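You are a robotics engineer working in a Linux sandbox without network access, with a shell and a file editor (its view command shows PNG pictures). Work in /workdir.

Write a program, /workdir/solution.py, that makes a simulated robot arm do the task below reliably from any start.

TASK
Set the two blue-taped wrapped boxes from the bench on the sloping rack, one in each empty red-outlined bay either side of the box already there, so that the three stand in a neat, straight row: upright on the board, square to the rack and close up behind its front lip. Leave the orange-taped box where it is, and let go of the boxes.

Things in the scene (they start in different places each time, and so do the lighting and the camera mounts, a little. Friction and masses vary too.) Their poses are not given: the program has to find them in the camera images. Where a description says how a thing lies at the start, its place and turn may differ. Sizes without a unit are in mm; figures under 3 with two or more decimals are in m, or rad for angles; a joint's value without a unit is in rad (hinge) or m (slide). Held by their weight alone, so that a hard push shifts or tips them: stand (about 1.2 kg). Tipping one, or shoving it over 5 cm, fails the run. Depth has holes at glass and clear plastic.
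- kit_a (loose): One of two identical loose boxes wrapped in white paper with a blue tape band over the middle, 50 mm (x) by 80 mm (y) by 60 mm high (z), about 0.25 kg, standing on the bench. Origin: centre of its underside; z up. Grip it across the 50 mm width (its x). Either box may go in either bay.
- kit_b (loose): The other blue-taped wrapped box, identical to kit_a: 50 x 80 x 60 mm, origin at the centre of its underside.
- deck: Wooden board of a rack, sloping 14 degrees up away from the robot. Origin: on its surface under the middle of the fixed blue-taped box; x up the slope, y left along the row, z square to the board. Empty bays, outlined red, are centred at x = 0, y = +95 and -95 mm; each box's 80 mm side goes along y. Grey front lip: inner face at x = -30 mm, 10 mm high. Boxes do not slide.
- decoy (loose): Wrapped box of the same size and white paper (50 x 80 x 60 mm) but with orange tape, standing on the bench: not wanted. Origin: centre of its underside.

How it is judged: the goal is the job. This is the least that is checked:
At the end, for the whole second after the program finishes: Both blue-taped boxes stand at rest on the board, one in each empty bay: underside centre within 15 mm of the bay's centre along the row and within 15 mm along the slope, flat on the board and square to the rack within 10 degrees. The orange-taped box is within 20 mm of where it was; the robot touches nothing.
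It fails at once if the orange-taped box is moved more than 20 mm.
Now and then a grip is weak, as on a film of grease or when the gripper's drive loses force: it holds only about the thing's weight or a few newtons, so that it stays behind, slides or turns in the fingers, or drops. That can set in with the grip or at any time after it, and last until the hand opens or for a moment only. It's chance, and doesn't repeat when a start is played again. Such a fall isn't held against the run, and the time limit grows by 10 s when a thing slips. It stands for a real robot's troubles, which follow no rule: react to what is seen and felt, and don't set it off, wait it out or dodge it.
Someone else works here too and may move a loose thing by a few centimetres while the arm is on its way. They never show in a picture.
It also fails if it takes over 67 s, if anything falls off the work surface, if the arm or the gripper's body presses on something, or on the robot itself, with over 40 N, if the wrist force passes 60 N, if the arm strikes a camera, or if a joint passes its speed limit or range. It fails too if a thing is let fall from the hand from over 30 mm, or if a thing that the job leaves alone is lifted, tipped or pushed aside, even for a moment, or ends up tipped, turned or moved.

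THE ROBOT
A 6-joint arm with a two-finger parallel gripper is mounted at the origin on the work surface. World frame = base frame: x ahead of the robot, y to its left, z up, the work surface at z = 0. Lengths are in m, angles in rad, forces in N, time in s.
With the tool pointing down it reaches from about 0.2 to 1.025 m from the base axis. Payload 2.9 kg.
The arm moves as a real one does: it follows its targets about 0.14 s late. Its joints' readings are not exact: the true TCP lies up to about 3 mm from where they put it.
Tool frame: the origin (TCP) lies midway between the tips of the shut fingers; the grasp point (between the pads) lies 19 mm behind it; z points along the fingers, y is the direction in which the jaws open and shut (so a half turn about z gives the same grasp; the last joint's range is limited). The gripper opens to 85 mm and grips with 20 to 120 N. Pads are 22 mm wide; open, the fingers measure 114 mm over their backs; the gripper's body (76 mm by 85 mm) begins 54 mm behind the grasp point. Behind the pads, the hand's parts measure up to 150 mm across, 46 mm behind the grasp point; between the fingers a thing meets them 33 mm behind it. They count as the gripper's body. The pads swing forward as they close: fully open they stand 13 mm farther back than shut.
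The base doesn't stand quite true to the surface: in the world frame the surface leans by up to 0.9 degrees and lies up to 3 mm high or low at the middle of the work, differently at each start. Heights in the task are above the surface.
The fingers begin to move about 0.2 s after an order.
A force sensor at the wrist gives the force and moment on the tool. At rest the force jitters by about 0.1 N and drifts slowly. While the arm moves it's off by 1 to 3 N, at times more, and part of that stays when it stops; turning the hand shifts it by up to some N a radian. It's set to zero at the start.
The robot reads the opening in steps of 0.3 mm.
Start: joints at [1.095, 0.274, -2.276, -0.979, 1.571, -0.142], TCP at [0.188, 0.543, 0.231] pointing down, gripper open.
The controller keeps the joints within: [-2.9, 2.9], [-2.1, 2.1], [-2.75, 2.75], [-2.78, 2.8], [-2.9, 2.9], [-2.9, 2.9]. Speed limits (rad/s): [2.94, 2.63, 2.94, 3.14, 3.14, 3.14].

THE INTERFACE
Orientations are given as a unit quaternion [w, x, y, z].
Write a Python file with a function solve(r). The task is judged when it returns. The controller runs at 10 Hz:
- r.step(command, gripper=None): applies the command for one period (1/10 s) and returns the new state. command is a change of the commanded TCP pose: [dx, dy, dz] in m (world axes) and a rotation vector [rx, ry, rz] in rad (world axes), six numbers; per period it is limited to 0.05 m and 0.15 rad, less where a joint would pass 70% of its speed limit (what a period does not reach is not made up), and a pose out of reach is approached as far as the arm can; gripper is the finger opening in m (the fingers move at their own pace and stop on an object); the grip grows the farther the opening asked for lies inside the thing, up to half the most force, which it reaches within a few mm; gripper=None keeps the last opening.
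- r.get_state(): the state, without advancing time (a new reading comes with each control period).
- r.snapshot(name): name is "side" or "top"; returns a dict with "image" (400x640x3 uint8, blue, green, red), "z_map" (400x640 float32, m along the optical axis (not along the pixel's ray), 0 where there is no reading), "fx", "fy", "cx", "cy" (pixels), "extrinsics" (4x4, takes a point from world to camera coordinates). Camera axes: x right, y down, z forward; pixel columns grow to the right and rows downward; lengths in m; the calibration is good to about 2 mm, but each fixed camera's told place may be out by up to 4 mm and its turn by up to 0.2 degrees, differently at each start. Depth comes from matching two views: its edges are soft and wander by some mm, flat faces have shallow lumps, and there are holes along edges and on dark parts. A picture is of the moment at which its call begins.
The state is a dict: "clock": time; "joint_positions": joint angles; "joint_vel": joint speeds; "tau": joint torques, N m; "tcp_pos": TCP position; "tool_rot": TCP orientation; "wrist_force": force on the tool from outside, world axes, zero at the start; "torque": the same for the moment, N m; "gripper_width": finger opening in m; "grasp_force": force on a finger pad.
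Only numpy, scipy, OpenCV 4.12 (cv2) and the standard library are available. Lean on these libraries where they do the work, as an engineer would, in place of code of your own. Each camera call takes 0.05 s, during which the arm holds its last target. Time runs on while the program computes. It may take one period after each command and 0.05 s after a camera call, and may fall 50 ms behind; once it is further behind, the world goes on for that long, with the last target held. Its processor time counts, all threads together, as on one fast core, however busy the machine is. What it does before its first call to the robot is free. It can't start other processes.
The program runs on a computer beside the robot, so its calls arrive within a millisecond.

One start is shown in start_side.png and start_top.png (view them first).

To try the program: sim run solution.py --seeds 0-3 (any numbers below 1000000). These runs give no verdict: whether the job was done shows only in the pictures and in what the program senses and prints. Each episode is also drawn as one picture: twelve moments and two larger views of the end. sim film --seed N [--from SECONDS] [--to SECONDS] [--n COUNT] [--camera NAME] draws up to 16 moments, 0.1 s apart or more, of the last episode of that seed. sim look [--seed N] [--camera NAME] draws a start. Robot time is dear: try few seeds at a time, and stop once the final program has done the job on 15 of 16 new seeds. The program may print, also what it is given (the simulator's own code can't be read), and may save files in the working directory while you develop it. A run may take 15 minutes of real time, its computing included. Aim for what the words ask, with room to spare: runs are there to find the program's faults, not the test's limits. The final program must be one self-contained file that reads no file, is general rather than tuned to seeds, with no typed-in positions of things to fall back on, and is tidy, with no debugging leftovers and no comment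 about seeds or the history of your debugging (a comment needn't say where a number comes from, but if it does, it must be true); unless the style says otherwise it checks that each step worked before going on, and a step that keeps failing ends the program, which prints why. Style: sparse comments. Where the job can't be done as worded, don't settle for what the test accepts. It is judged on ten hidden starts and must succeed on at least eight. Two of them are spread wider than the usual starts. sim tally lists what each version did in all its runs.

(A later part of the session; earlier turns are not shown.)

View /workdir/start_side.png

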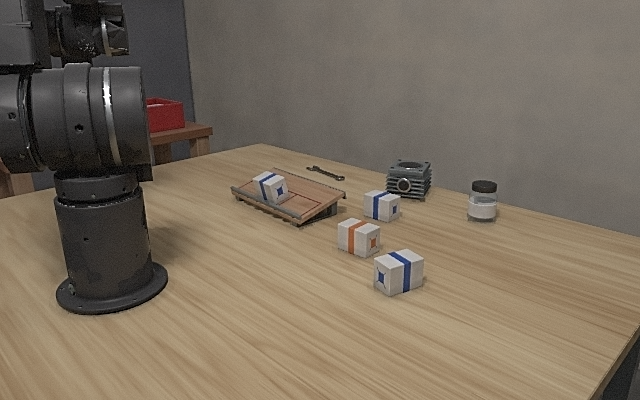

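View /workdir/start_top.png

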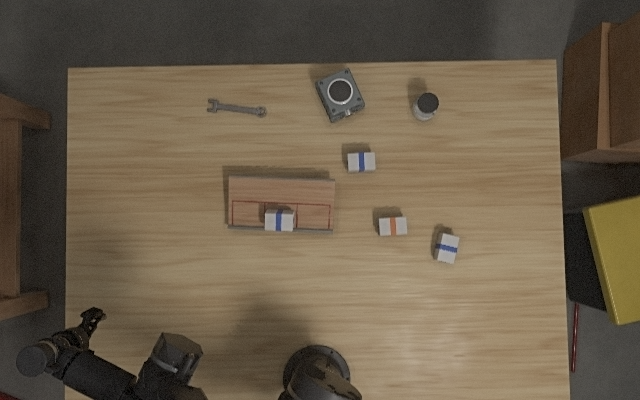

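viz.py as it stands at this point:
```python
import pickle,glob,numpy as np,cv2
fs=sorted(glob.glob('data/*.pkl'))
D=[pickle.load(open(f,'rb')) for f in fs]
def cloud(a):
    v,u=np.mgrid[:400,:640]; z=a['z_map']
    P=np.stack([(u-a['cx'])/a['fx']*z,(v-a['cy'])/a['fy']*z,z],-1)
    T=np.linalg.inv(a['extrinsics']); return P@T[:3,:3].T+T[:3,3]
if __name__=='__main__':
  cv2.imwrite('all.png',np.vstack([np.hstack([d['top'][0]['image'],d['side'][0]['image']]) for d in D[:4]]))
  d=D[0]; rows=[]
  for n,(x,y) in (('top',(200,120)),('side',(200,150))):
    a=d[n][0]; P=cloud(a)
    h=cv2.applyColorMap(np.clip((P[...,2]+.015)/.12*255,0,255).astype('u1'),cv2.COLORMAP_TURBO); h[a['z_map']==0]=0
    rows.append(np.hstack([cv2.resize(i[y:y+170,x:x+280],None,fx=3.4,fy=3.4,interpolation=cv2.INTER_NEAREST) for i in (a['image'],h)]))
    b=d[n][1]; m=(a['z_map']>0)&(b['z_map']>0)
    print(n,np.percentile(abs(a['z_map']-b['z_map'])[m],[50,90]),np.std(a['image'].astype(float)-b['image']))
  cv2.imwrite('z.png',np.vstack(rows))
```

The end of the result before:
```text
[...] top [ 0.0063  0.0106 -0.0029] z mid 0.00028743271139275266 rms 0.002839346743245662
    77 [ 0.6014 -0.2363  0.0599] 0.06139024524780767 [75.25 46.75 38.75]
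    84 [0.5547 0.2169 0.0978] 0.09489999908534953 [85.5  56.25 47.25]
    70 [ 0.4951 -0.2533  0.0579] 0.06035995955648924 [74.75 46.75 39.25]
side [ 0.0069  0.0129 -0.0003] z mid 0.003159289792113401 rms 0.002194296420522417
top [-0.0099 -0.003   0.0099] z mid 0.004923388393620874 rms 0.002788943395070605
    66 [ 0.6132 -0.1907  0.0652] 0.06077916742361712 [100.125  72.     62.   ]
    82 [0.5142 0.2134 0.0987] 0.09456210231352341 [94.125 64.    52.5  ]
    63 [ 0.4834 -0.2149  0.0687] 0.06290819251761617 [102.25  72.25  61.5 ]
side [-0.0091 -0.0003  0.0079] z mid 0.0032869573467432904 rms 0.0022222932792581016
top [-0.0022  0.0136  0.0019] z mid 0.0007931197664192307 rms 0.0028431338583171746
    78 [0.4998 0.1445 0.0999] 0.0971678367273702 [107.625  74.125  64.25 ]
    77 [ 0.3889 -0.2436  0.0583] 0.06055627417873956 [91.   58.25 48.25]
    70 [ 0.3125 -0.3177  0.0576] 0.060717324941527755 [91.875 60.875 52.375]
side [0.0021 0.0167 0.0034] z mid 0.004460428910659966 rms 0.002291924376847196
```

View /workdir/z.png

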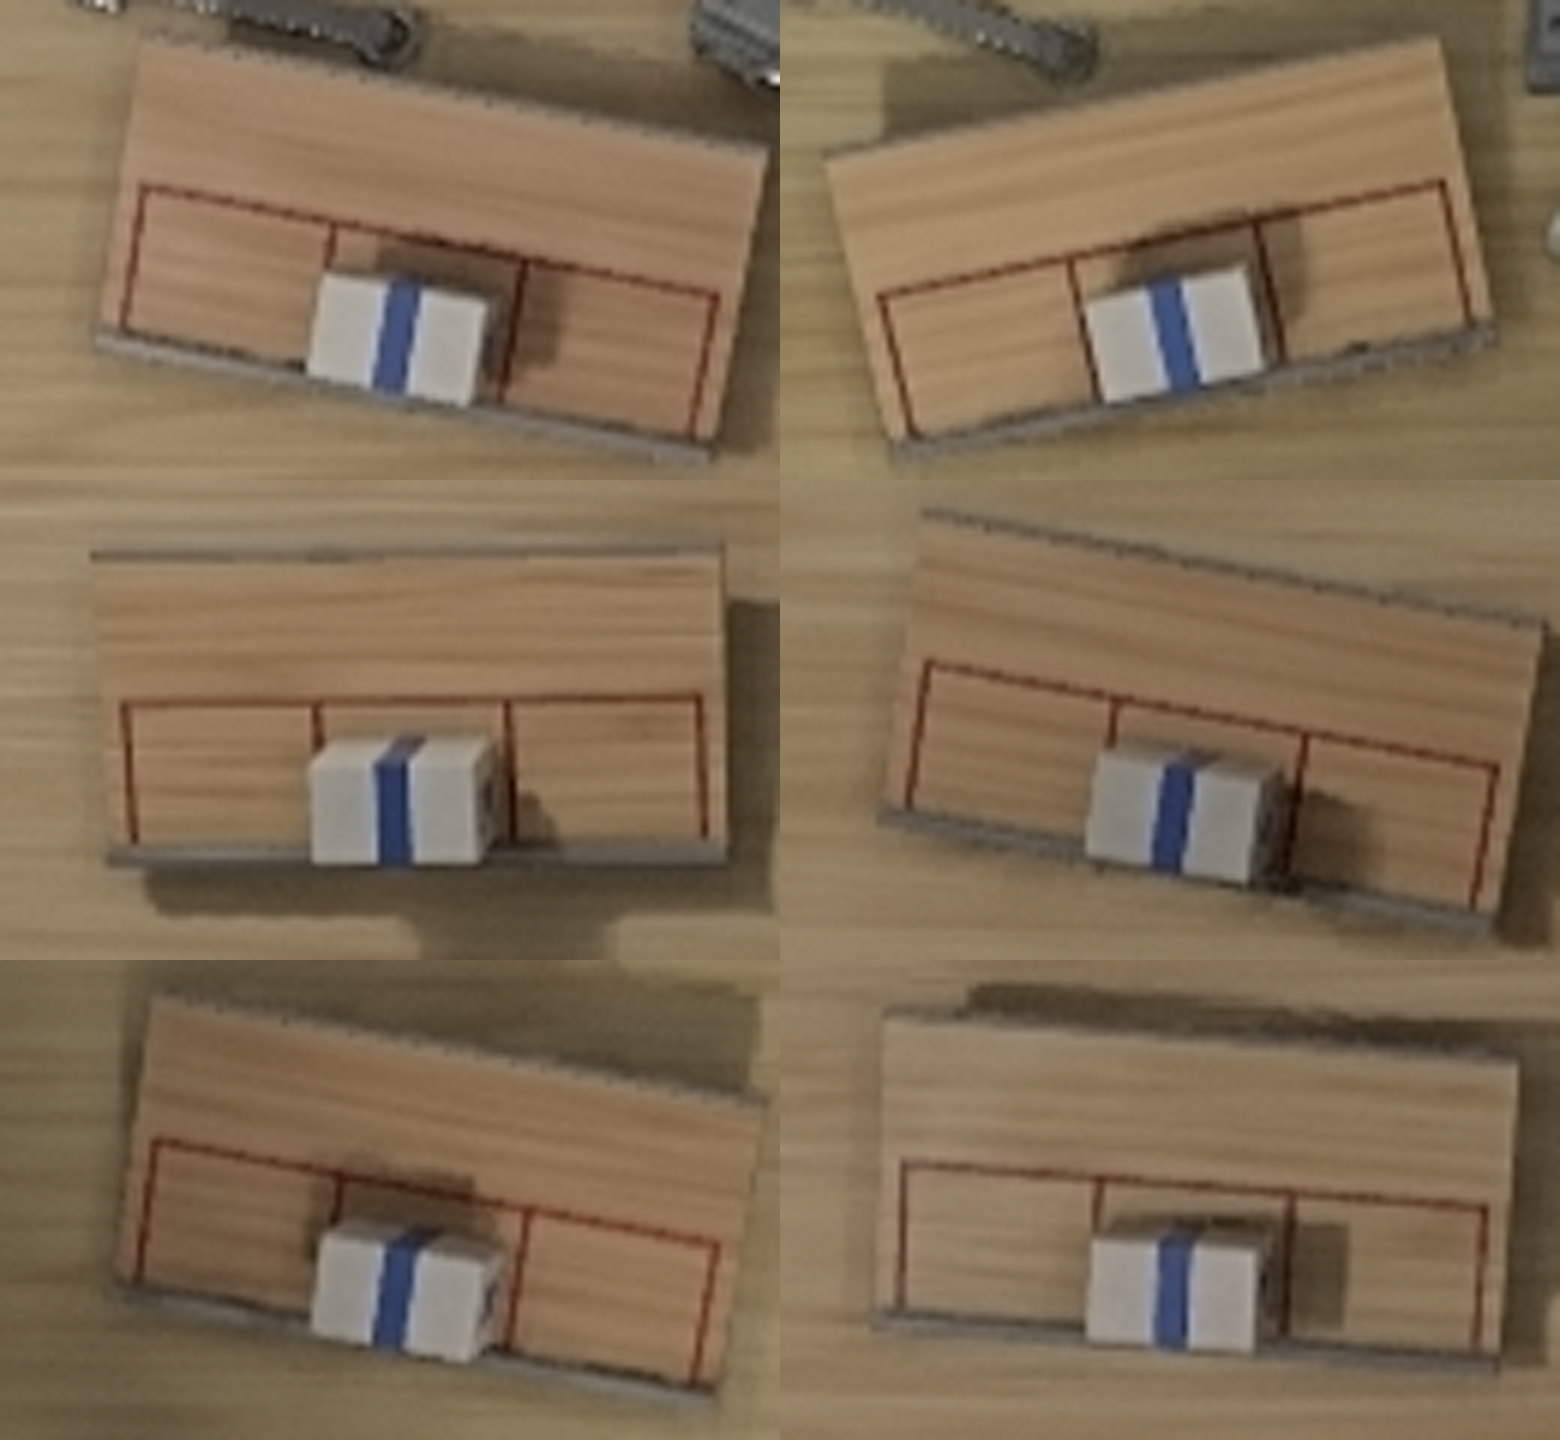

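```bash
cd /workdir; cat > vis.py <<'E'
"""Sets the two blue-taped boxes into the empty bays of the sloping rack."""
from dataclasses import dataclass

import cv2
import numpy as np
from scipy import ndimage, optimize
from scipy.spatial.transform import Rotation

cv2.setNumThreads(1)

BOX = np.array([0.050, 0.080, 0.060])
TAPE = 0.016
SLOPE = np.radians(14)
PITCH = 0.095
UP = np.array([0.0, 0.0, 1.0])


class Failure(Exception):
    pass


def unit(v):
    return v / np.linalg.norm(v)


def turn(axis, angle):
    return Rotation.from_rotvec(np.asarray(axis, float) * angle).as_matrix()


def axes(z, x):
    y = unit(np.cross(z, x))
    return np.column_stack([np.cross(y, z), y, z])


def segment(a, b, n):
    return np.linspace(a, b, n)


@dataclass
class Pose:
    p: np.ndarray
    R: np.ndarray

    def world(self, local):
        return np.asarray(local) @ self.R.T + self.p

    def local(self, world):
        return (np.asarray(world) - self.p) @ self.R

    def moved(self, x=0.0, y=0.0, z=0.0, yaw=0.0):
        return Pose(self.world([x, y, z]), self.R @ turn(UP, yaw))


def fit_plane(points, tolerance):
    """Robust plane through the points, as a pose whose z is the upward normal."""
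    A = np.column_stack([points[:, :2], np.ones(len(points))])
    keep = np.ones(len(points), bool)
    for k in (3, 2, 1, 1):
        c = np.linalg.lstsq(A[keep], points[keep, 2], rcond=None)[0]
        error = np.abs(A @ c - points[:, 2])
        keep = error <= max(k * tolerance, np.median(error))
    return Pose(points[keep].mean(0), axes(unit(np.array([-c[0], -c[1], 1])), [1, 0, 0]))


class View:
    """Average of a few pictures from one camera, with its point cloud."""

    def __init__(self, shots, shift=(0, 0, 0)):
        s = shots[0]
        self.f = np.array([s["fx"], s["fy"]])
        self.c = np.array([s["cx"], s["cy"]])
        T = np.linalg.inv(s["extrinsics"])
        self.camera = Pose(T[:3, 3] + shift, T[:3, :3])
        self.image = sum(s["image"].astype(np.float32) for s in shots) / len(shots)
        count = sum((s["z_map"] > 0).astype(np.float32) for s in shots)
        self.depth = sum(s["z_map"] for s in shots) / np.maximum(count, 1)
        self.valid = count > 0
        v, u = np.indices(self.depth.shape, np.float32)
        rays = cv2.merge([(u - float(self.c[0])) / float(self.f[0]),
                          (v - float(self.c[1])) / float(self.f[1]), np.ones_like(u)])
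        self.points = cv2.transform(rays * self.depth[..., None], np.column_stack([self.camera.R, self.camera.p]))
        b, _, r = cv2.split(self.image)
        self.blue = (b > 1.3 * r) & (b > r + 12)
        self.paper = (b > 0.8 * r) & (b > 45)

    def project(self, points):
        q = self.camera.local(points)
        return q[..., :2] / q[..., 2:] * self.f + self.c

    def sample(self, channel, points):
        uv = self.project(points)
        return ndimage.map_coordinates(channel, [uv[..., 1], uv[..., 0]], order=1, mode="nearest")

    def heights(self, plane):
        n = plane.R[:, 2]
        return np.where(self.valid, self.points @ n.astype(np.float32) - float(plane.p @ n), 0)


def maximise(score, steps):
    simplex = np.vstack([np.zeros(len(steps)), np.eye(len(steps))]) - 0.25
    best = optimize.minimize(lambda q: -score(q * steps), simplex[0], method="Nelder-Mead",
                             options=dict(initial_simplex=simplex, xatol=0.03, fatol=np.inf, maxfev=200))
    return best.x * steps


def find_bench(view):
    P = view.points[::3, ::3][view.valid[::3, ::3]].astype(float)
    near = (np.abs(P[:, 2]) < 0.02) & (P[:, 0] > 0.15) & (np.hypot(P[:, 0], P[:, 1]) < 0.85)
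    return fit_plane(P[near], 0.006)


def refine_box(view, box):
    """Slides and turns a box on its support until its paper and tape edges match the picture."""
    x, y, z = BOX[0] / 2, BOX[1] / 2, BOX[2]
    edges = []
    for s in (-1, 1):
        edges.append((0, segment([-0.8 * x, s * y, z], [0.8 * x, s * y, z], 14), [0, s, 0]))
        edges.append((2, segment([-0.8 * x, s * TAPE / 2, z], [0.8 * x, s * TAPE / 2, z], 14), [0, -s, 0]))
        for t in (-1, 1):
            edges.append((0, segment([s * x, t * 0.3 * y, z], [s * x, t * 0.9 * y, z], 10), [s, 0, 0]))
    probes = []
    for channel in (0, 2):
        on = np.vstack([e[1] for e in edges if e[0] == channel])
        out = np.vstack([np.tile(e[2], (len(e[1]), 1)) for e in edges if e[0] == channel])
        probes.append((view.image[..., channel], on, out))

    def contrast(q, reach):
        pose = box.moved(q[0], q[1], 0, q[2])
        pairs = [view.sample(image, pose.world([on - reach * out, on + reach * out])) for image, on, out in probes]
        return sum(float((a - b).sum()) for a, b in pairs)

    for reach in (0.005, 0.0022):
        q = maximise(lambda q: contrast(q, reach), np.array([0.6, 0.6, 15]) * reach)
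        box = box.moved(q[0], q[1], 0, q[2])
    return box


def find_tops(view, bench):
    """Rough poses of the upward faces of the blue-taped boxes."""
    h = view.heights(bench)
    raised = (h > 0.03) & (h < 0.16) & (view.points[..., 0] > 0.1)
    n, labels, stats, centres = cv2.connectedComponentsWithStats((view.blue & raised).astype(np.uint8))
    tops = []
    for k in np.argsort(-stats[:, 4]):
        if k == 0 or not 15 <= stats[k, 4] <= 300:
            continue
        u, v = centres[k].astype(int)
        crop = np.s_[max(v - 30, 0):v + 30, max(u - 30, 0):u + 30]
        P, tape = view.points[crop].astype(float), labels[crop] == k
        level = np.percentile(h[crop][tape], 60)
        middle = np.median(P[tape & (h[crop] > level - 0.008)], axis=0)
        if any(np.linalg.norm((middle - t.p)[:2]) < 0.047 for t in tops):
            continue
        face = view.paper[crop] & (np.abs(h[crop] - level) < 0.014) & (np.linalg.norm(P - middle, axis=2) < 0.052)
        parts = ndimage.label(ndimage.binary_closing(face))[0]
        face &= parts == np.bincount(parts[tape]).argmax()
        if face.sum() < 200:
            continue
        plane = fit_plane(P[face], 0.005)
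        corners = cv2.boxPoints(cv2.minAreaRect(plane.local(P[face])[:, :2].astype(np.float32) * 1000)) / 1000
        short, long = sorted([corners[1] - corners[0], corners[2] - corners[1]], key=np.linalg.norm)
        tops.append(plane.moved(*corners.mean(0), 0, np.arctan2(short[1], short[0])))
    return tops


def stand_on(view, top, support):
    """The box under a top face, taken to stand flat on the support."""
    n = support.R[:, 2]
    ray = top.p - view.camera.p
    centre = view.camera.p + ray * ((support.p - view.camera.p) @ n + BOX[2]) / (ray @ n)
    return refine_box(view, Pose(centre - BOX[2] * n, axes(n, top.R[:, 0])))


def find_rack(view, bench, top):
    """The board's frame, from the fixed box's top face, the board's depth and the red bay lines."""
    def sloped(x):
        return axes(bench.R[:, 2], x) @ turn([0, 1, 0], -SLOPE)

    R = sloped(top.R[:, 0] * np.sign(top.R[0, 0]))
    rack = Pose(top.p - BOX[2] * R[:, 2], R)
    cloud = view.points[view.valid & ~view.paper]
    cloud = cloud[np.abs(cloud[:, :2] - rack.p[:2]).max(1) < 0.2]
    _, g, r = cv2.split(view.image)
    red = cv2.GaussianBlur((r - g) / (r + 10) - np.log(g + 10), (0, 0), 0.6)
    along = segment([0, -1.45 * PITCH, 0], [0, 1.45 * PITCH, 0], 80)
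    across = np.vstack([segment([-0.015, s * PITCH, 0], [0.025, s * PITCH, 0], 12) for s in (-1.5, 1.5)])

    def ridge(pose, line, side):
        a, b, c = view.sample(red, pose.world([line - side, line, line + side]))
        return np.minimum(b - a, b - c).clip(-0.1, 0.5).mean(-1)

    for span in (0.14, 0.02):
        L = rack.local(cloud)
        board = (np.abs(L[:, 1]) < 0.13) & (L[:, 0] > -0.01) & (L[:, 0] < 0.09) & (np.abs(L[:, 2]) < 0.012)
        if board.sum() < 500:
            raise Failure("no board under the highest box")
        rack = rack.moved(z=np.median(L[board, 2]))
        p = stand_on(view, top, rack).p
        lines = along + np.arange(0.025, 0.055, 0.001)[:, None, None] * [1, 0, 0]
        options = [Pose(p, turn(bench.R[:, 2], a) @ rack.R) for a in np.linspace(-span, span, 25)]
        scores = [ridge(o, lines, np.array([0.007, 0, 0])).max() for o in options]
        rack = options[np.argmax(scores)]
    if max(scores) < 0.08:
        raise Failure("the red bay outlines were not found")
    if DEBUG:
        print('  back',0.025+.001*ridge(rack, lines, np.array([0.007, 0, 0])).argmax(),max(scores),'dy',np.arange(-.005,.005,.0005)[np.argmax([ridge(rack.moved(y=y),across,np.array([0,.007,0])) for y in np.arange(-.005,.005,.0005)])])
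    return rack
DEBUG=0
E
cat > a2.py <<'E'
from viz import D
import vis,time
from vis import *
vis.DEBUG=1
np.set_printoptions(precision=4,suppress=True)
rows=[]
for d in D:
    t=time.time(); v=View(d['top'][:3]); t1=time.time(); b=find_bench(v); tops=find_tops(v,b); t2=time.time()
    tops.sort(key=lambda t:-t.p[2]); rack=find_rack(v,b,tops[0]); t3=time.time()
    bs=[stand_on(v,tops[0],rack)]+[stand_on(v,t,b) for t in tops[1:]]
    print(np.diff([t,t1,t2,t3,time.time()]),b.local(rack.p),np.degrees(np.arcsin((rack.R.T@bs[0].R)[0,1])),[np.degrees(np.arccos(t.R[2,2])).round(1) for t in tops])
    im=cv2.resize(v.image.astype('u1'),None,fx=7,fy=7,interpolation=cv2.INTER_CUBIC); row=[]
    for x in bs:
        c=np.array([[-1,-1,1],[1,-1,1],[1,1,1],[-1,1,1]])*BOX*[.5,.5,1]
        uv=(v.project(x.world(c))+.5)*7-.5
        cv2.polylines(im,[uv.round().astype('i4')],True,(0,255,0)); u,w=uv.mean(0).astype(int); row.append(im[w-150:w+150,u-150:u+150])
    rows.append(np.vstack(row))
cv2.imwrite('z.png',np.hstack(rows))
E
OMP_NUM_THREADS=1 python3 a2.py
```

View /workdir/z.png

```text
  back 0.043000000000000003 0.27746147 dy -4.336808689942018e-18
[0.0264 0.0146 0.0574 0.0205] [0.2448 0.0873 0.036 ] -0.8204410720517514 [np.float64(12.3), np.float64(4.2), np.float64(2.9)]
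  back 0.044 0.37550634 dy -4.336808689942018e-18
[0.0172 0.0099 0.0565 0.0229] [0.2364 0.0953 0.0365] -0.05014677847848231 [np.float64(12.4), np.float64(2.2), np.float64(1.4)]
  back 0.043000000000000003 0.2925082 dy 0.0004999999999999952
[0.0086 0.0103 0.0663 0.0261] [0.0183 0.2473 0.036 ] 0.22960221006071851 [np.float64(13.1), np.float64(0.9), np.float64(3.1)]
  back 0.043000000000000003 0.32666242 dy -4.336808689942018e-18
[0.0113 0.0131 0.0725 0.0359] [0.1396 0.2277 0.0366] -0.00888785877356049 [np.float64(9.7), np.float64(3.7), np.float64(5.2)]
  back 0.043000000000000003 0.31333828 dy 0.0004999999999999952
[0.0266 0.0242 0.1051 0.0357] [0.0949 0.2273 0.0355] 0.06622725729651154 [np.float64(10.1), np.float64(4.2), np.float64(4.4)]
  back 0.043000000000000003 0.27802008 dy -0.0010000000000000035
[0.0141 0.0182 0.1013 0.0423] [0.0758 0.1514 0.0371] 0.37915744206187996 [np.float64(8.3), np.float64(7.7), np.float64(1.2)]
```

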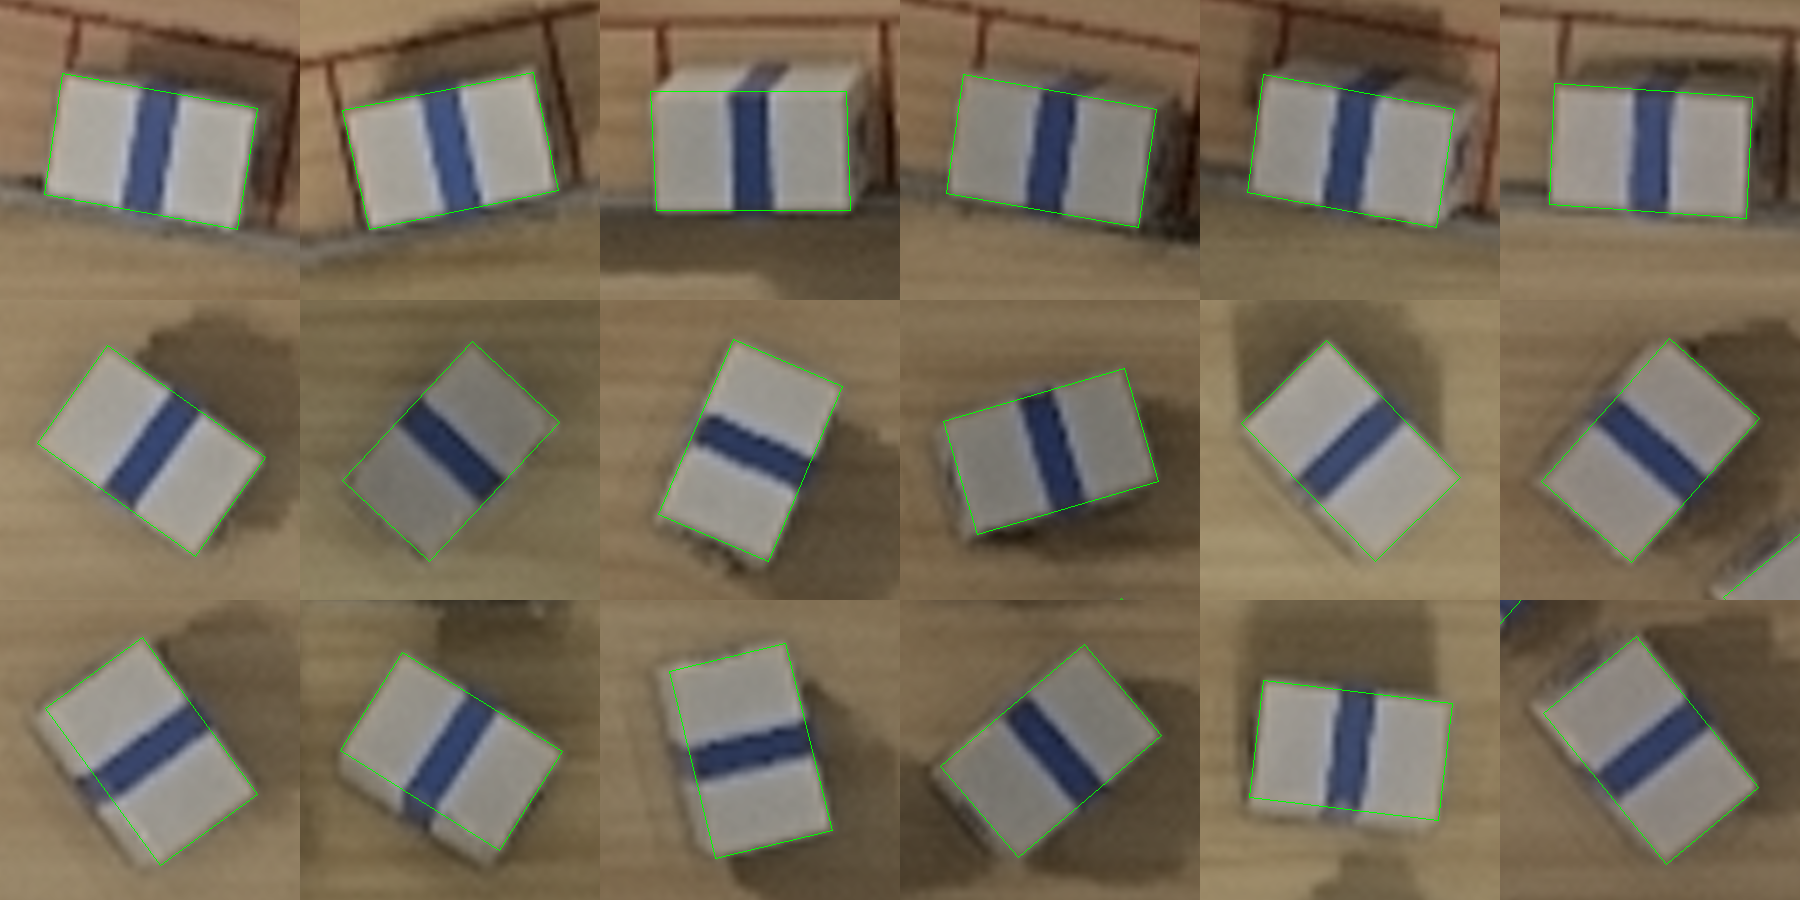

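```bash
cd /workdir; mkdir -p d2; cat vis.py > probe2.py; cat >> probe2.py <<'E'
import pickle,time,os
np.set_printoptions(precision=4,suppress=True,linewidth=200)
class Arm:
    def __init__(s,r):
        s.r=r; s.s=r.get_state(); s.cmd=s.pose(); s.log=False
    def pose(s):
        return Pose(s.s['tcp_pos'],Rotation.from_quat(np.roll(s.s['tool_rot'],-1)).as_matrix())
    def step(s,t=None,g=None):
        t=t or s.cmd
        s.s=s.r.step(np.r_[t.p-s.cmd.p,Rotation.from_matrix(t.R@s.cmd.R.T).as_rotvec()],g); s.cmd=t
        if s.log: print('%.1f'%s.s['clock'],(s.cmd.p*1e3).round(1),((s.s['tcp_pos']-s.cmd.p)*1e3).round(1),s.s['wrist_force'].round(1),s.s['torque'].round(3),'%.1f %.1f'%(s.s['gripper_width']*1e3,s.s['grasp_force']))
    def move(s,t,v=.3,g=None,w=3):
        a=s.cmd; rv=Rotation.from_matrix(t.R@a.R.T).as_rotvec()
        n=int(np.ceil(15.7*max(np.linalg.norm(t.p-a.p)/v,np.linalg.norm(rv)/1.3,.2)))
        for i in range(1,n+1):
            u=.5-.5*np.cos(np.pi*i/n); s.step(Pose(a.p+u*(t.p-a.p),turn(rv,u)@a.R),g)
        for i in range(w): s.step()
def hand(b,z,ref):
    o=[np.column_stack([k*b.R[:,1],k*b.R[:,0],-b.R[:,2]]) for k in(1,-1)]
    return Pose(b.world([0,0,z]),max(o,key=lambda R:R[:,0]@ref))
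def solve(r):
    a=Arm(r); D={}
    def snap(k): D[k]=dict(top=[r.snapshot('top') for i in range(2)],side=[r.snapshot('side')],s=r.get_state()); print(k,r.get_state()['joint_positions'])
    snap('start'); v=View(D['start']['top']); b=find_bench(v); tops=sorted(find_tops(v,b),key=lambda t:-t.p[2]); rack=find_rack(v,b,tops[0]); box=stand_on(v,tops[1],b)
    down=np.diag([1.,-1,-1])
    a.move(Pose(np.array([.42,.1,.19]),turn([0,1,0],-1.05)@down),.45,0.0); snap('cal')
    a.move(Pose(np.array([.6,-.3,.19]),turn([0,1,0],-1.05)@down),.45,0.0); snap('cal2')
    a.move(hand(box,.11,np.array([1,-1,0])),.4,.075); snap('hover')
    a.log=True
    a.move(hand(box,.025,a.cmd.R[:,0]),.15); 
    for i in range(8): a.step(g=.03)
    snap('grip')
    a.move(hand(box,.13,a.cmd.R[:,0]),.2); snap('lift')
    bay=rack.moved(.008,-.095)
    a.move(hand(bay,.07,a.cmd.R[:,0]),.3); snap('over')
    a.move(hand(bay,.032,a.cmd.R[:,0]),.1)
    f0=a.s['wrist_force']
    for i in range(25):
        a.step(a.cmd.moved(z=.001))
        if (a.s['wrist_force']-f0)@rack.R[:,2]>4: break
    for i in range(4): a.step()
    snap('down')
    for i in range(6): a.step(g=.075)
    a.move(a.cmd.moved(z=-.09),.2); a.log=False; snap('up')
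    a.move(Pose(np.array([.3,-.1,.2]),a.cmd.R)); snap('end')
    v=View(D['end']['top'])
    for t in find_tops(v,b): print(rack.local(stand_on(v,t,rack).p))
    pickle.dump(D,open('/workdir/d2/%d.pkl'%(rack.p[0]*1000),'wb'))
E
sim run probe2.py --seeds 2; ls pics d2
```

```text
seed 2: ran (22.62 s, 0.23 s of it while the program computed)
  peaks (forces smoothed over 0.04 s; joint_speed as a share of its limit): {'wrist_N': 4.87, 'joint_speed': 0.7}
  printed:
    start [ 1.0947  0.2743 -2.2762 -0.9785  1.5708 -0.1423]
    cal [ 0.4523  0.9458 -2.6127 -2.7843  1.2105  0.2562]
    cal2 [-0.4429  0.8384 -2.2665 -2.3408  1.8694 -0.3529]
    hover [-0.3075  0.4903 -1.8955 -0.6758  1.729   0.8927]
    7.3 [ 602.9 -236.2  105.7] [ 75.9 143.7  98. ] [-0.8 -0.2  0.5] [-0.134 -0.079 -0.001] 75.1 0.0
    7.4 [ 603.  -236.2   98.3] [ 75.6 143.7 103.6] [-1.2  0.3 -0.1] [-0.132 -0.045 -0.004] 75.1 0.0
    7.5 [ 603.  -236.1   87. ] [ 78.3 142.7 111.9] [-0.3 -0.1  0.6] [-0.132 -0.079 -0.009] 75.1 0.0
    7.6 [ 603.1 -235.9   73.2] [ 79.6 142.1 116.9] [ 0.1 -0.5  1.4] [-0.125 -0.069 -0.009] 75.1 0.0
    7.7 [ 603.2 -235.8   58.4] [ 77.6 142.6 116.4] [-0.5  0.2 -0.4] [-0.122 -0.051  0.006] 75.1 0.0
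    7.8 [ 603.3 -235.6   44.5] [ 76.5 142.8 114.6] [-1.2 -0.1  0.3] [-0.137 -0.061 -0.004] 75.1 0.0
    7.9 [ 603.3 -235.5   33.2] [ 76.5 142.7 111.6] [-1.7 -1.1 -0. ] [-0.132 -0.068  0.004] 75.1 0.0
    8.0 [ 603.4 -235.4   25.9] [ 76.2 142.6 106.3] [-0.4 -0.2  0.4] [-0.14  -0.069 -0.005] 75.1 0.0
    8.1 [ 603.4 -235.4   23.3] [ 75.6 142.8  99.6] [-0.1 -0.4  0.7] [-0.141 -0.062 -0.006] 75.1 0.0
    8.2 [ 603.4 -235.4   23.3] [ 75.3 142.9  95.2] [-0.5 -0.2 -0.3] [-0.137 -0.07  -0.001] 75.1 0.0
    8.3 [ 603.4 -235.4   23.3] [ 75.8 142.8  95. ] [-0.7  0.1  0.1] [-0.129 -0.073 -0.015] 75.1 0.0
    8.4 [ 603.4 -235.4   23.3] [ 76.  142.7  95.2] [-0.5 -0.1 -0.1] [-0.136 -0.073 -0.006] 75.1 0.0
    8.5 [ 603.4 -235.4   23.3] [ 76.1 142.7  95.3] [-0.4 -0.2 -0.2] [-0.13  -0.069 -0.003] 75.1 0.0
    8.6 [ 603.4 -235.4   23.3] [ 76.1 142.7  95.3] [-0.5 -0.3 -0.1] [-0.127 -0.068  0.005] 75.1 0.0
    8.7 [ 603.4 -235.4   23.3] [ 76.1 142.6  95.3] [-0.5 -0.3 -0.1] [-0.131 -0.062 -0.001] 62.1 0.0
    8.8 [ 603.4 -235.4   23.3] [ 75.6 142.8  94.9] [-0.3 -0.4 -0.1] [-0.133 -0.056  0.005] 47.2 0.0
    8.9 [ 603.4 -235.4   23.3] [ 75.4 142.9  94.7] [-0.2 -0.2 -0.2] [-0.13  -0.061  0.004] 31.7 0.0
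    9.0 [ 603.4 -235.4   23.3] [ 75.4 143.1  94.8] [-0.2 -0.1 -0.1] [-0.142 -0.065  0.005] 30.1 0.0
    9.1 [ 603.4 -235.4   23.3] [ 75.4 143.1  94.8] [-0.2 -0.1 -0.1] [-0.141 -0.053 -0.001] 30.1 0.0
    9.2 [ 603.4 -235.4   23.3] [ 75.4 143.1  94.8] [-0.3 -0.1 -0. ] [-0.141 -0.061 -0.007] 30.1 0.0
    grip [-0.3069  0.649  -1.945  -0.8837  1.7308  0.8946]
    9.4 [ 603.4 -235.4   26.5] [ 75.6 144.   91.6] [-0.5 -0.1 -0. ] [-0.129 -0.059  0.004] 30.1 0.0
    9.6 [ 603.3 -235.5   35.6] [ 75.5 144.2  82.6] [-0.  -0.3  0.1] [-0.152 -0.089  0.001] 30.1 0.0
    9.7 [ 603.3 -235.7   49.5] [ 72.8 145.2  71.4] [ 0.3 -0.8 -0.6] [-0.153 -0.074  0.006] 30.1 0.0
    9.8 [ 603.2 -235.9   66.7] [ 71.2 146.   66. ] [-0.4 -0.6 -1.1] [-0.138 -0.059 -0.011] 30.1 0.0
    9.8 [ 603.1 -236.    84.9] [ 72.4 145.8  65.9] [-0.3 -0.  -0.4] [-0.131 -0.082 -0.   ] 30.1 0.0
    9.9 [ 603.  -236.2  102. ] [ 73.3 145.7  67.7] [-0.6 -0.6 -0.1] [-0.143 -0.074 -0.005] 30.1 0.0
    10.1 [ 602.9 -236.4  116. ] [ 73.7 145.8  71.6] [-0.4  0.   1. ] [-0.132 -0.073 -0.007] 30.1 0.0
    10.2 [ 602.8 -236.4  125.1] [ 74.1 145.8  78.1] [-1.  -0.2 -0.1] [-0.129 -0.063 -0.005] 30.1 0.0
    10.2 [ 602.8 -236.5  128.3] [ 74.6 145.6  86.7] [-0.7 -1.2  0.4] [-0.119 -0.06   0.006] 30.1 0.0
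    10.3 [ 602.8 -236.5  128.3] [ 75.4 145.4  93.2] [-0.6 -0.1  0.3] [-0.12  -0.066  0.004] 30.1 0.0
    10.4 [ 602.8 -236.5  128.3] [ 75.7 145.3  94.5] [-0.7 -0.2 -0.3] [-0.133 -0.074 -0.003] 30.1 0.0
    10.6 [ 602.8 -236.5  128.3] [ 75.4 145.4  94.3] [-0.7 -0.1 -0.3] [-0.135 -0.066  0.004] 30.1 0.0
    lift [-0.3063  0.4588 -1.8771 -0.6251  1.7308  0.8946]
    10.8 [ 602.5 -234.3  128.2] [ 76.2 143.   94.9] [-0.5 -0.2  0. ] [-0.135 -0.064  0.   ] 30.1 0.0
    10.9 [ 601.4 -227.7  127.8] [ 77.3 136.5  95.2] [-0.5 -0.2 -0.2] [-0.133 -0.06  -0.002] 30.1 0.0
    11.0 [ 599.7 -216.9  127.2] [ 80.5 126.9  97.6] [-0.  -1.2  0.3] [-0.179 -0.094  0.008] 30.1 0.0
    11.1 [ 597.3 -202.2  126.3] [ 81.1 121.6  98. ] [-1.4 -0.6  0.3] [-0.163 -0.056 -0.003] 30.1 0.0
    11.2 [ 594.3 -184.   125.3] [ 80.3 118.   97. ] [-0.5 -0.2  0.5] [-0.15  -0.043  0.007] 30.1 0.0
    11.3 [ 590.9 -162.6  124.1] [ 81.  113.8  97.3] [-0.9 -0.5  0.4] [-0.154 -0.024  0.006] 30.1 0.0
    11.4 [ 587.  -138.6  122.7] [ 82.1 109.9  97.9] [-0.6 -1.1  0.7] [-0.16  -0.03  -0.009] 30.1 0.0
    11.5 [ 582.8 -112.6  121.3] [ 82.6 106.8  98.1] [-0.9 -0.2 -0.5] [-0.154 -0.011  0.004] 30.1 0.0
    11.6 [578.4 -85.2 119.7] [ 83.  104.6  98.7] [-0.8 -0.6 -0.5] [-0.156  0.011  0.001] 30.1 0.0
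    11.7 [573.9 -57.2 118.1] [ 83.7 103.2 101.7] [-0.6  0.3 -0.4] [-0.151  0.027  0.004] 30.1 0.0
    11.8 [569.4 -29.1 116.6] [ 84.4 103.  105.5] [-1.4 -0.3  1.3] [-0.13   0.05  -0.005] 30.1 0.0
    11.9 [565.   -1.8 115. ] [ 84.4 104.4 106.4] [-0.9 -0.4  1.2] [-0.131  0.069  0.005] 30.1 0.0
    12.0 [560.8  24.2 113.5] [ 83.9 107.1 105.9] [-0.6 -0.7  0.7] [-0.121  0.082  0.02 ] 30.1 0.0
    12.1 [556.9  48.2 112.2] [ 83.2 109.5 105.3] [-0.8  0.7 -0.6] [-0.131  0.109  0.002] 30.1 0.0
    12.2 [553.5  69.6 111. ] [ 82.5 113.  104.8] [ 0.1 -0.9  0.1] [-0.113  0.12   0.012] 30.1 0.0
    12.3 [550.5  87.9 109.9] [ 81.7 117.3 104.4] [-0.3 -0.1  0.2] [-0.115  0.132  0.009] 30.1 0.0
    12.4 [548.2 102.6 109.1] [ 80.8 122.2 104. ] [-0.8  1.   0.5] [-0.11   0.146  0.011] 30.1 0.0
    12.5 [546.4 113.4 108.5] [ 79.6 127.6 103.4] [-0.  -0.9 -0.3] [-0.099  0.152  0.012] 30.1 0.0
    12.6 [545.4 119.9 108.1] [ 77.8 133.4 102.4] [-1.2 -0.2 -0.6] [-0.098  0.153  0.013] 30.1 0.0
    12.7 [545.  122.1 108. ] [ 76.1 138.9 100.7] [-0.7 -0.4  0.8] [-0.09   0.169  0.017] 30.1 0.0
    12.8 [545.  122.1 108. ] [ 74.7 142.4  97.8] [-0.7  0.7 -0.1] [-0.102  0.16   0.011] 30.1 0.0
    12.9 [545.  122.1 108. ] [ 74.2 143.   95.6] [-0.9  0.2 -0.2] [-0.126  0.167  0.011] 30.1 0.0
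    13.0 [545.  122.1 108. ] [ 74.3 142.9  94.8] [-0.6 -0.3 -0.2] [-0.126  0.173  0.006] 30.1 0.0
    over [ 0.2456  0.5956 -2.2257 -1.5339  1.6803  1.9161]
    13.2 [545.6 122.1 105.5] [ 75.4 143.2  97.9] [-0.9  0.1  0.4] [-0.121  0.167 -0.   ] 30.1 0.0
    13.3 [547.3 121.9  98.8] [ 74.3 143.5 103.5] [-0.7 -0.2 -0.2] [-0.124  0.165  0.009] 30.1 0.0
    13.4 [549.7 121.6  89.6] [ 73.3 144.1 108.1] [-1.2 -0.2  0.5] [-0.119  0.157  0.004] 30.1 0.0
    13.6 [552.  121.3  80.4] [ 72.7 144.8 108.5] [-0.9  0.3 -0. ] [-0.112  0.163  0.002] 30.1 0.0
    13.7 [553.7 121.1  73.6] [ 72.6 145.4 104.6] [-0.  -0.2  0.2] [-0.12   0.157 -0.   ] 30.1 0.0
    13.8 [554.3 121.   71.2] [ 73.2 145.8  98.2] [-0.4 -0.2 -1. ] [-0.123  0.164  0.007] 30.1 0.0
    13.8 [554.3 121.   71.2] [ 74.  145.9  93.9] [-0.3 -0.3 -0.7] [-0.106  0.17   0.009] 30.1 0.0
    13.9 [554.3 121.   71.2] [ 74.8 145.3  93.8] [-0.5  0.  -0.2] [-0.119  0.154  0.012] 30.1 0.0
    14.1 [554.3 121.   71.2] [ 75.2 144.5  94.1] [-0.4  0.1 -0.1] [-0.122  0.155  0.005] 30.1 0.0
    14.2 [554.5 121.   70.2] [ 75.3 143.9  95.1] [-0.3  0.1 -0.2] [-0.12   0.16   0.001] 30.1 0.0
    14.2 [554.8 121.   69.2] [ 75.4 143.6  96.5] [-0.3  0.1 -0.3] [-0.122  0.152  0.004] 30.1 0.0
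    14.3 [555.  120.9  68.2] [ 75.9 143.6  98.2] [-0.6  0.1  0. ] [-0.113  0.16   0.006] 30.1 0.0
    14.4 [555.3 120.9  67.3] [ 76.3 143.6  98.7] [-0.5  0.1  0. ] [-0.131  0.161  0.   ] 30.1 0.0
    14.6 [555.5 120.9  66.3] [ 76.1 143.5  97.7] [-0.9  0.2 -0.4] [-0.12   0.168 -0.001] 30.1 0.0
    14.7 [555.8 120.9  65.3] [ 75.7 143.4  96.8] [-0.4  0.3  0.2] [-0.12   0.169 -0.001] 30.1 0.0
    14.8 [556.  120.8  64.4] [ 75.7 143.4  96.5] [-0.2  0.  -0.1] [-0.117  0.166  0.007] 30.1 0.0
    14.8 [556.3 120.8  63.4] [ 75.7 143.4  96.6] [-0.7  0.1 -0.3] [-0.12   0.161  0.003] 30.1 0.0
    14.9 [556.5 120.8  62.4] [ 75.7 143.4  96.6] [-0.7  0.  -0.1] [-0.123  0.163 -0.003] 30.1 0.0
    15.1 [556.7 120.7  61.5] [ 75.7 143.4  96.6] [-0.7  0.2  0. ] [-0.131  0.164 -0.007] 30.1 0.0
    15.2 [557.  120.7  60.5] [ 75.6 143.7  96.6] [-1.   0.4  0.2] [-0.114  0.152  0.005] 30.1 0.0
    15.2 [557.2 120.7  59.5] [ 75.6 143.7  96.5] [-1.   0.3 -0.2] [-0.125  0.172  0.001] 30.1 0.0
    15.3 [557.5 120.6  58.6] [ 75.6 143.7  96.5] [-0.9  0.4 -0. ] [-0.126  0.161 -0.012] 30.1 0.0
    15.4 [557.7 120.6  57.6] [ 75.6 143.7  96.5] [-0.5  0.1  0.5] [-0.124  0.166  0.007] 30.1 0.0
    15.6 [558.  120.6  56.6] [ 75.6 143.6  96.5] [-0.7  0.4  0.5] [-0.125  0.175 -0.002] 30.1 0.0
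    15.7 [558.2 120.6  55.6] [ 75.6 143.6  96.5] [-0.6  0.4  0.2] [-0.118  0.165 -0.007] 30.1 0.0
    15.8 [558.5 120.5  54.7] [ 75.6 143.6  96.5] [-0.9  0.3  0.2] [-0.118  0.17   0.016] 30.1 0.0
    15.8 [558.7 120.5  53.7] [ 75.6 143.6  96.5] [-1.   0.4  0.3] [-0.124  0.163 -0.003] 30.1 0.0
    15.9 [558.9 120.5  52.7] [ 75.6 143.6  96.5] [-0.5  0.1  0.3] [-0.145  0.172 -0.002] 30.1 0.0
    16.1 [559.2 120.4  51.8] [ 75.5 143.9  96.6] [-0.9  0.2  0.5] [-0.124  0.17   0.004] 30.1 0.0
    16.1 [559.4 120.4  50.8] [ 75.5 143.9  96.6] [-0.9  0.1  0.1] [-0.115  0.165  0.002] 30.1 0.0
    16.2 [559.7 120.4  49.8] [ 75.6 143.9  96.6] [-0.5 -0.   0.2] [-0.122  0.173  0.006] 30.1 0.0
    16.4 [559.9 120.4  48.9] [ 75.6 143.8  96.6] [-0.2  0.1  0.3] [-0.124  0.158  0.   ] 30.1 0.0
    16.4 [560.2 120.3  47.9] [ 75.6 143.8  96.6] [-0.5  0.1 -0.2] [-0.122  0.169 -0.005] 30.1 0.0
    16.6 [560.4 120.3  46.9] [ 75.6 143.8  96.6] [-0.2 -0.2  0. ] [-0.117  0.171 -0.002] 30.1 0.0
    16.6 [560.4 120.3  46.9] [ 75.8 143.8  95.6] [-0.5  0.   0. ] [-0.128  0.158  0.002] 30.1 0.0
    16.8 [560.4 120.3  46.9] [ 75.8 143.8  95. ] [-0.6 -0.1 -0.1] [-0.124  0.17   0.006] 30.1 0.0
    16.9 [560.4 120.3  46.9] [ 75.8 143.8  95. ] [-0.5 -0.2 -0. ] [-0.117  0.162 -0.003] 30.1 0.0
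    16.9 [560.4 120.3  46.9] [ 75.8 143.8  95.1] [-0.6 -0.1 -0.2] [-0.114  0.162  0.005] 30.1 0.0
    down [ 0.2376  0.7662 -2.1862 -1.6641  1.6827  1.9076]
    17.2 [560.4 120.3  46.9] [ 75.9 143.8  95.1] [-0.5 -0.1 -0.1] [-0.124  0.165  0.009] 30.1 0.0
    17.3 [560.4 120.3  46.9] [ 75.9 143.8  95.1] [-0.7 -0.1 -0.1] [-0.118  0.159 -0.001] 30.1 0.0
    17.4 [560.4 120.3  46.9] [ 75.9 143.8  95.1] [-0.8 -0.1 -0.2] [-0.116  0.164  0.006] 43.3 0.0
    17.5 [560.4 120.3  46.9] [ 75.9 143.8  95.1] [-0.5 -0.1 -0.2] [-0.121  0.159  0.007] 58.0 0.0
    17.6 [560.4 120.3  46.9] [ 75.8 143.8  95.1] [-0.6 -0.2 -0.1] [-0.123  0.167  0.002] 72.3 0.0
    17.7 [560.4 120.3  46.9] [ 75.8 143.8  95.1] [-0.6 -0.2 -0.3] [-0.121  0.164  0.009] 75.1 0.0
    17.8 [559.6 120.4  50.2] [ 76.7 143.7  91.7] [-0.5 -0.2 -0.1] [-0.127  0.161  0.003] 75.1 0.0
    17.9 [557.2 120.7  59.7] [ 79.2 143.4  82.7] [-0.8 -0.2 -0.4] [-0.122  0.16  -0.004] 75.1 0.0
    18.0 [553.6 121.1  73.9] [ 82.5 142.9  73.7] [-0.3 -0.  -1.1] [-0.124  0.146  0.002] 75.1 0.0
    18.1 [549.4 121.6  90.5] [ 84.4 141.8  70.8] [-0.4  0.7 -1. ] [-0.126  0.149  0.003] 75.1 0.0
    18.2 [545.2 122.1 107.2] [ 85.2 140.6  71.4] [ 0.  -0.9  0.1] [-0.14   0.163  0.004] 75.1 0.0
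    18.3 [541.6 122.6 121.4] [ 85.2 140.4  74.9] [-0.7  0.5  0.4] [-0.117  0.16  -0.001] 75.1 0.0
    18.4 [539.3 122.8 130.8] [ 84.1 140.8  81.6] [-0.7 -0.3 -0.1] [-0.118  0.161 -0.001] 75.1 0.0
    18.5 [538.4 122.9 134.2] [ 82.2 141.3  90.6] [-0.2  1.1  0. ] [-0.122  0.145  0.002] 75.1 0.0
    18.6 [538.4 122.9 134.2] [ 79.8 141.8  96.4] [-0.7  0.1  0. ] [-0.114  0.163  0.004] 75.1 0.0
    18.7 [538.4 122.9 134.2] [ 77.8 142.6  96.3] [-0.4 -0.3  0.2] [-0.116  0.176  0.007] 75.1 0.0
    18.8 [538.4 122.9 134.2] [ 76.8 143.1  95.3] [-0.4  0.3 -0. ] [-0.125  0.167 -0.002] 75.1 0.0
    up [ 0.2502  0.5248 -2.2316 -1.4695  1.679   1.9191]
    end [-0.2325 -0.3601 -2.7466 -1.0073  1.7931  1.4407]
    [-0.0001  0.     -0.    ]
    [ 0.1154 -0.4325  0.    ]
    [ 0.0152 -0.4679  0.    ]
seed 2 drawn, picture: /workdir/pics/film_7_2.png
1 run
d2:
569.pkl

pics:
film_7_2.png
```

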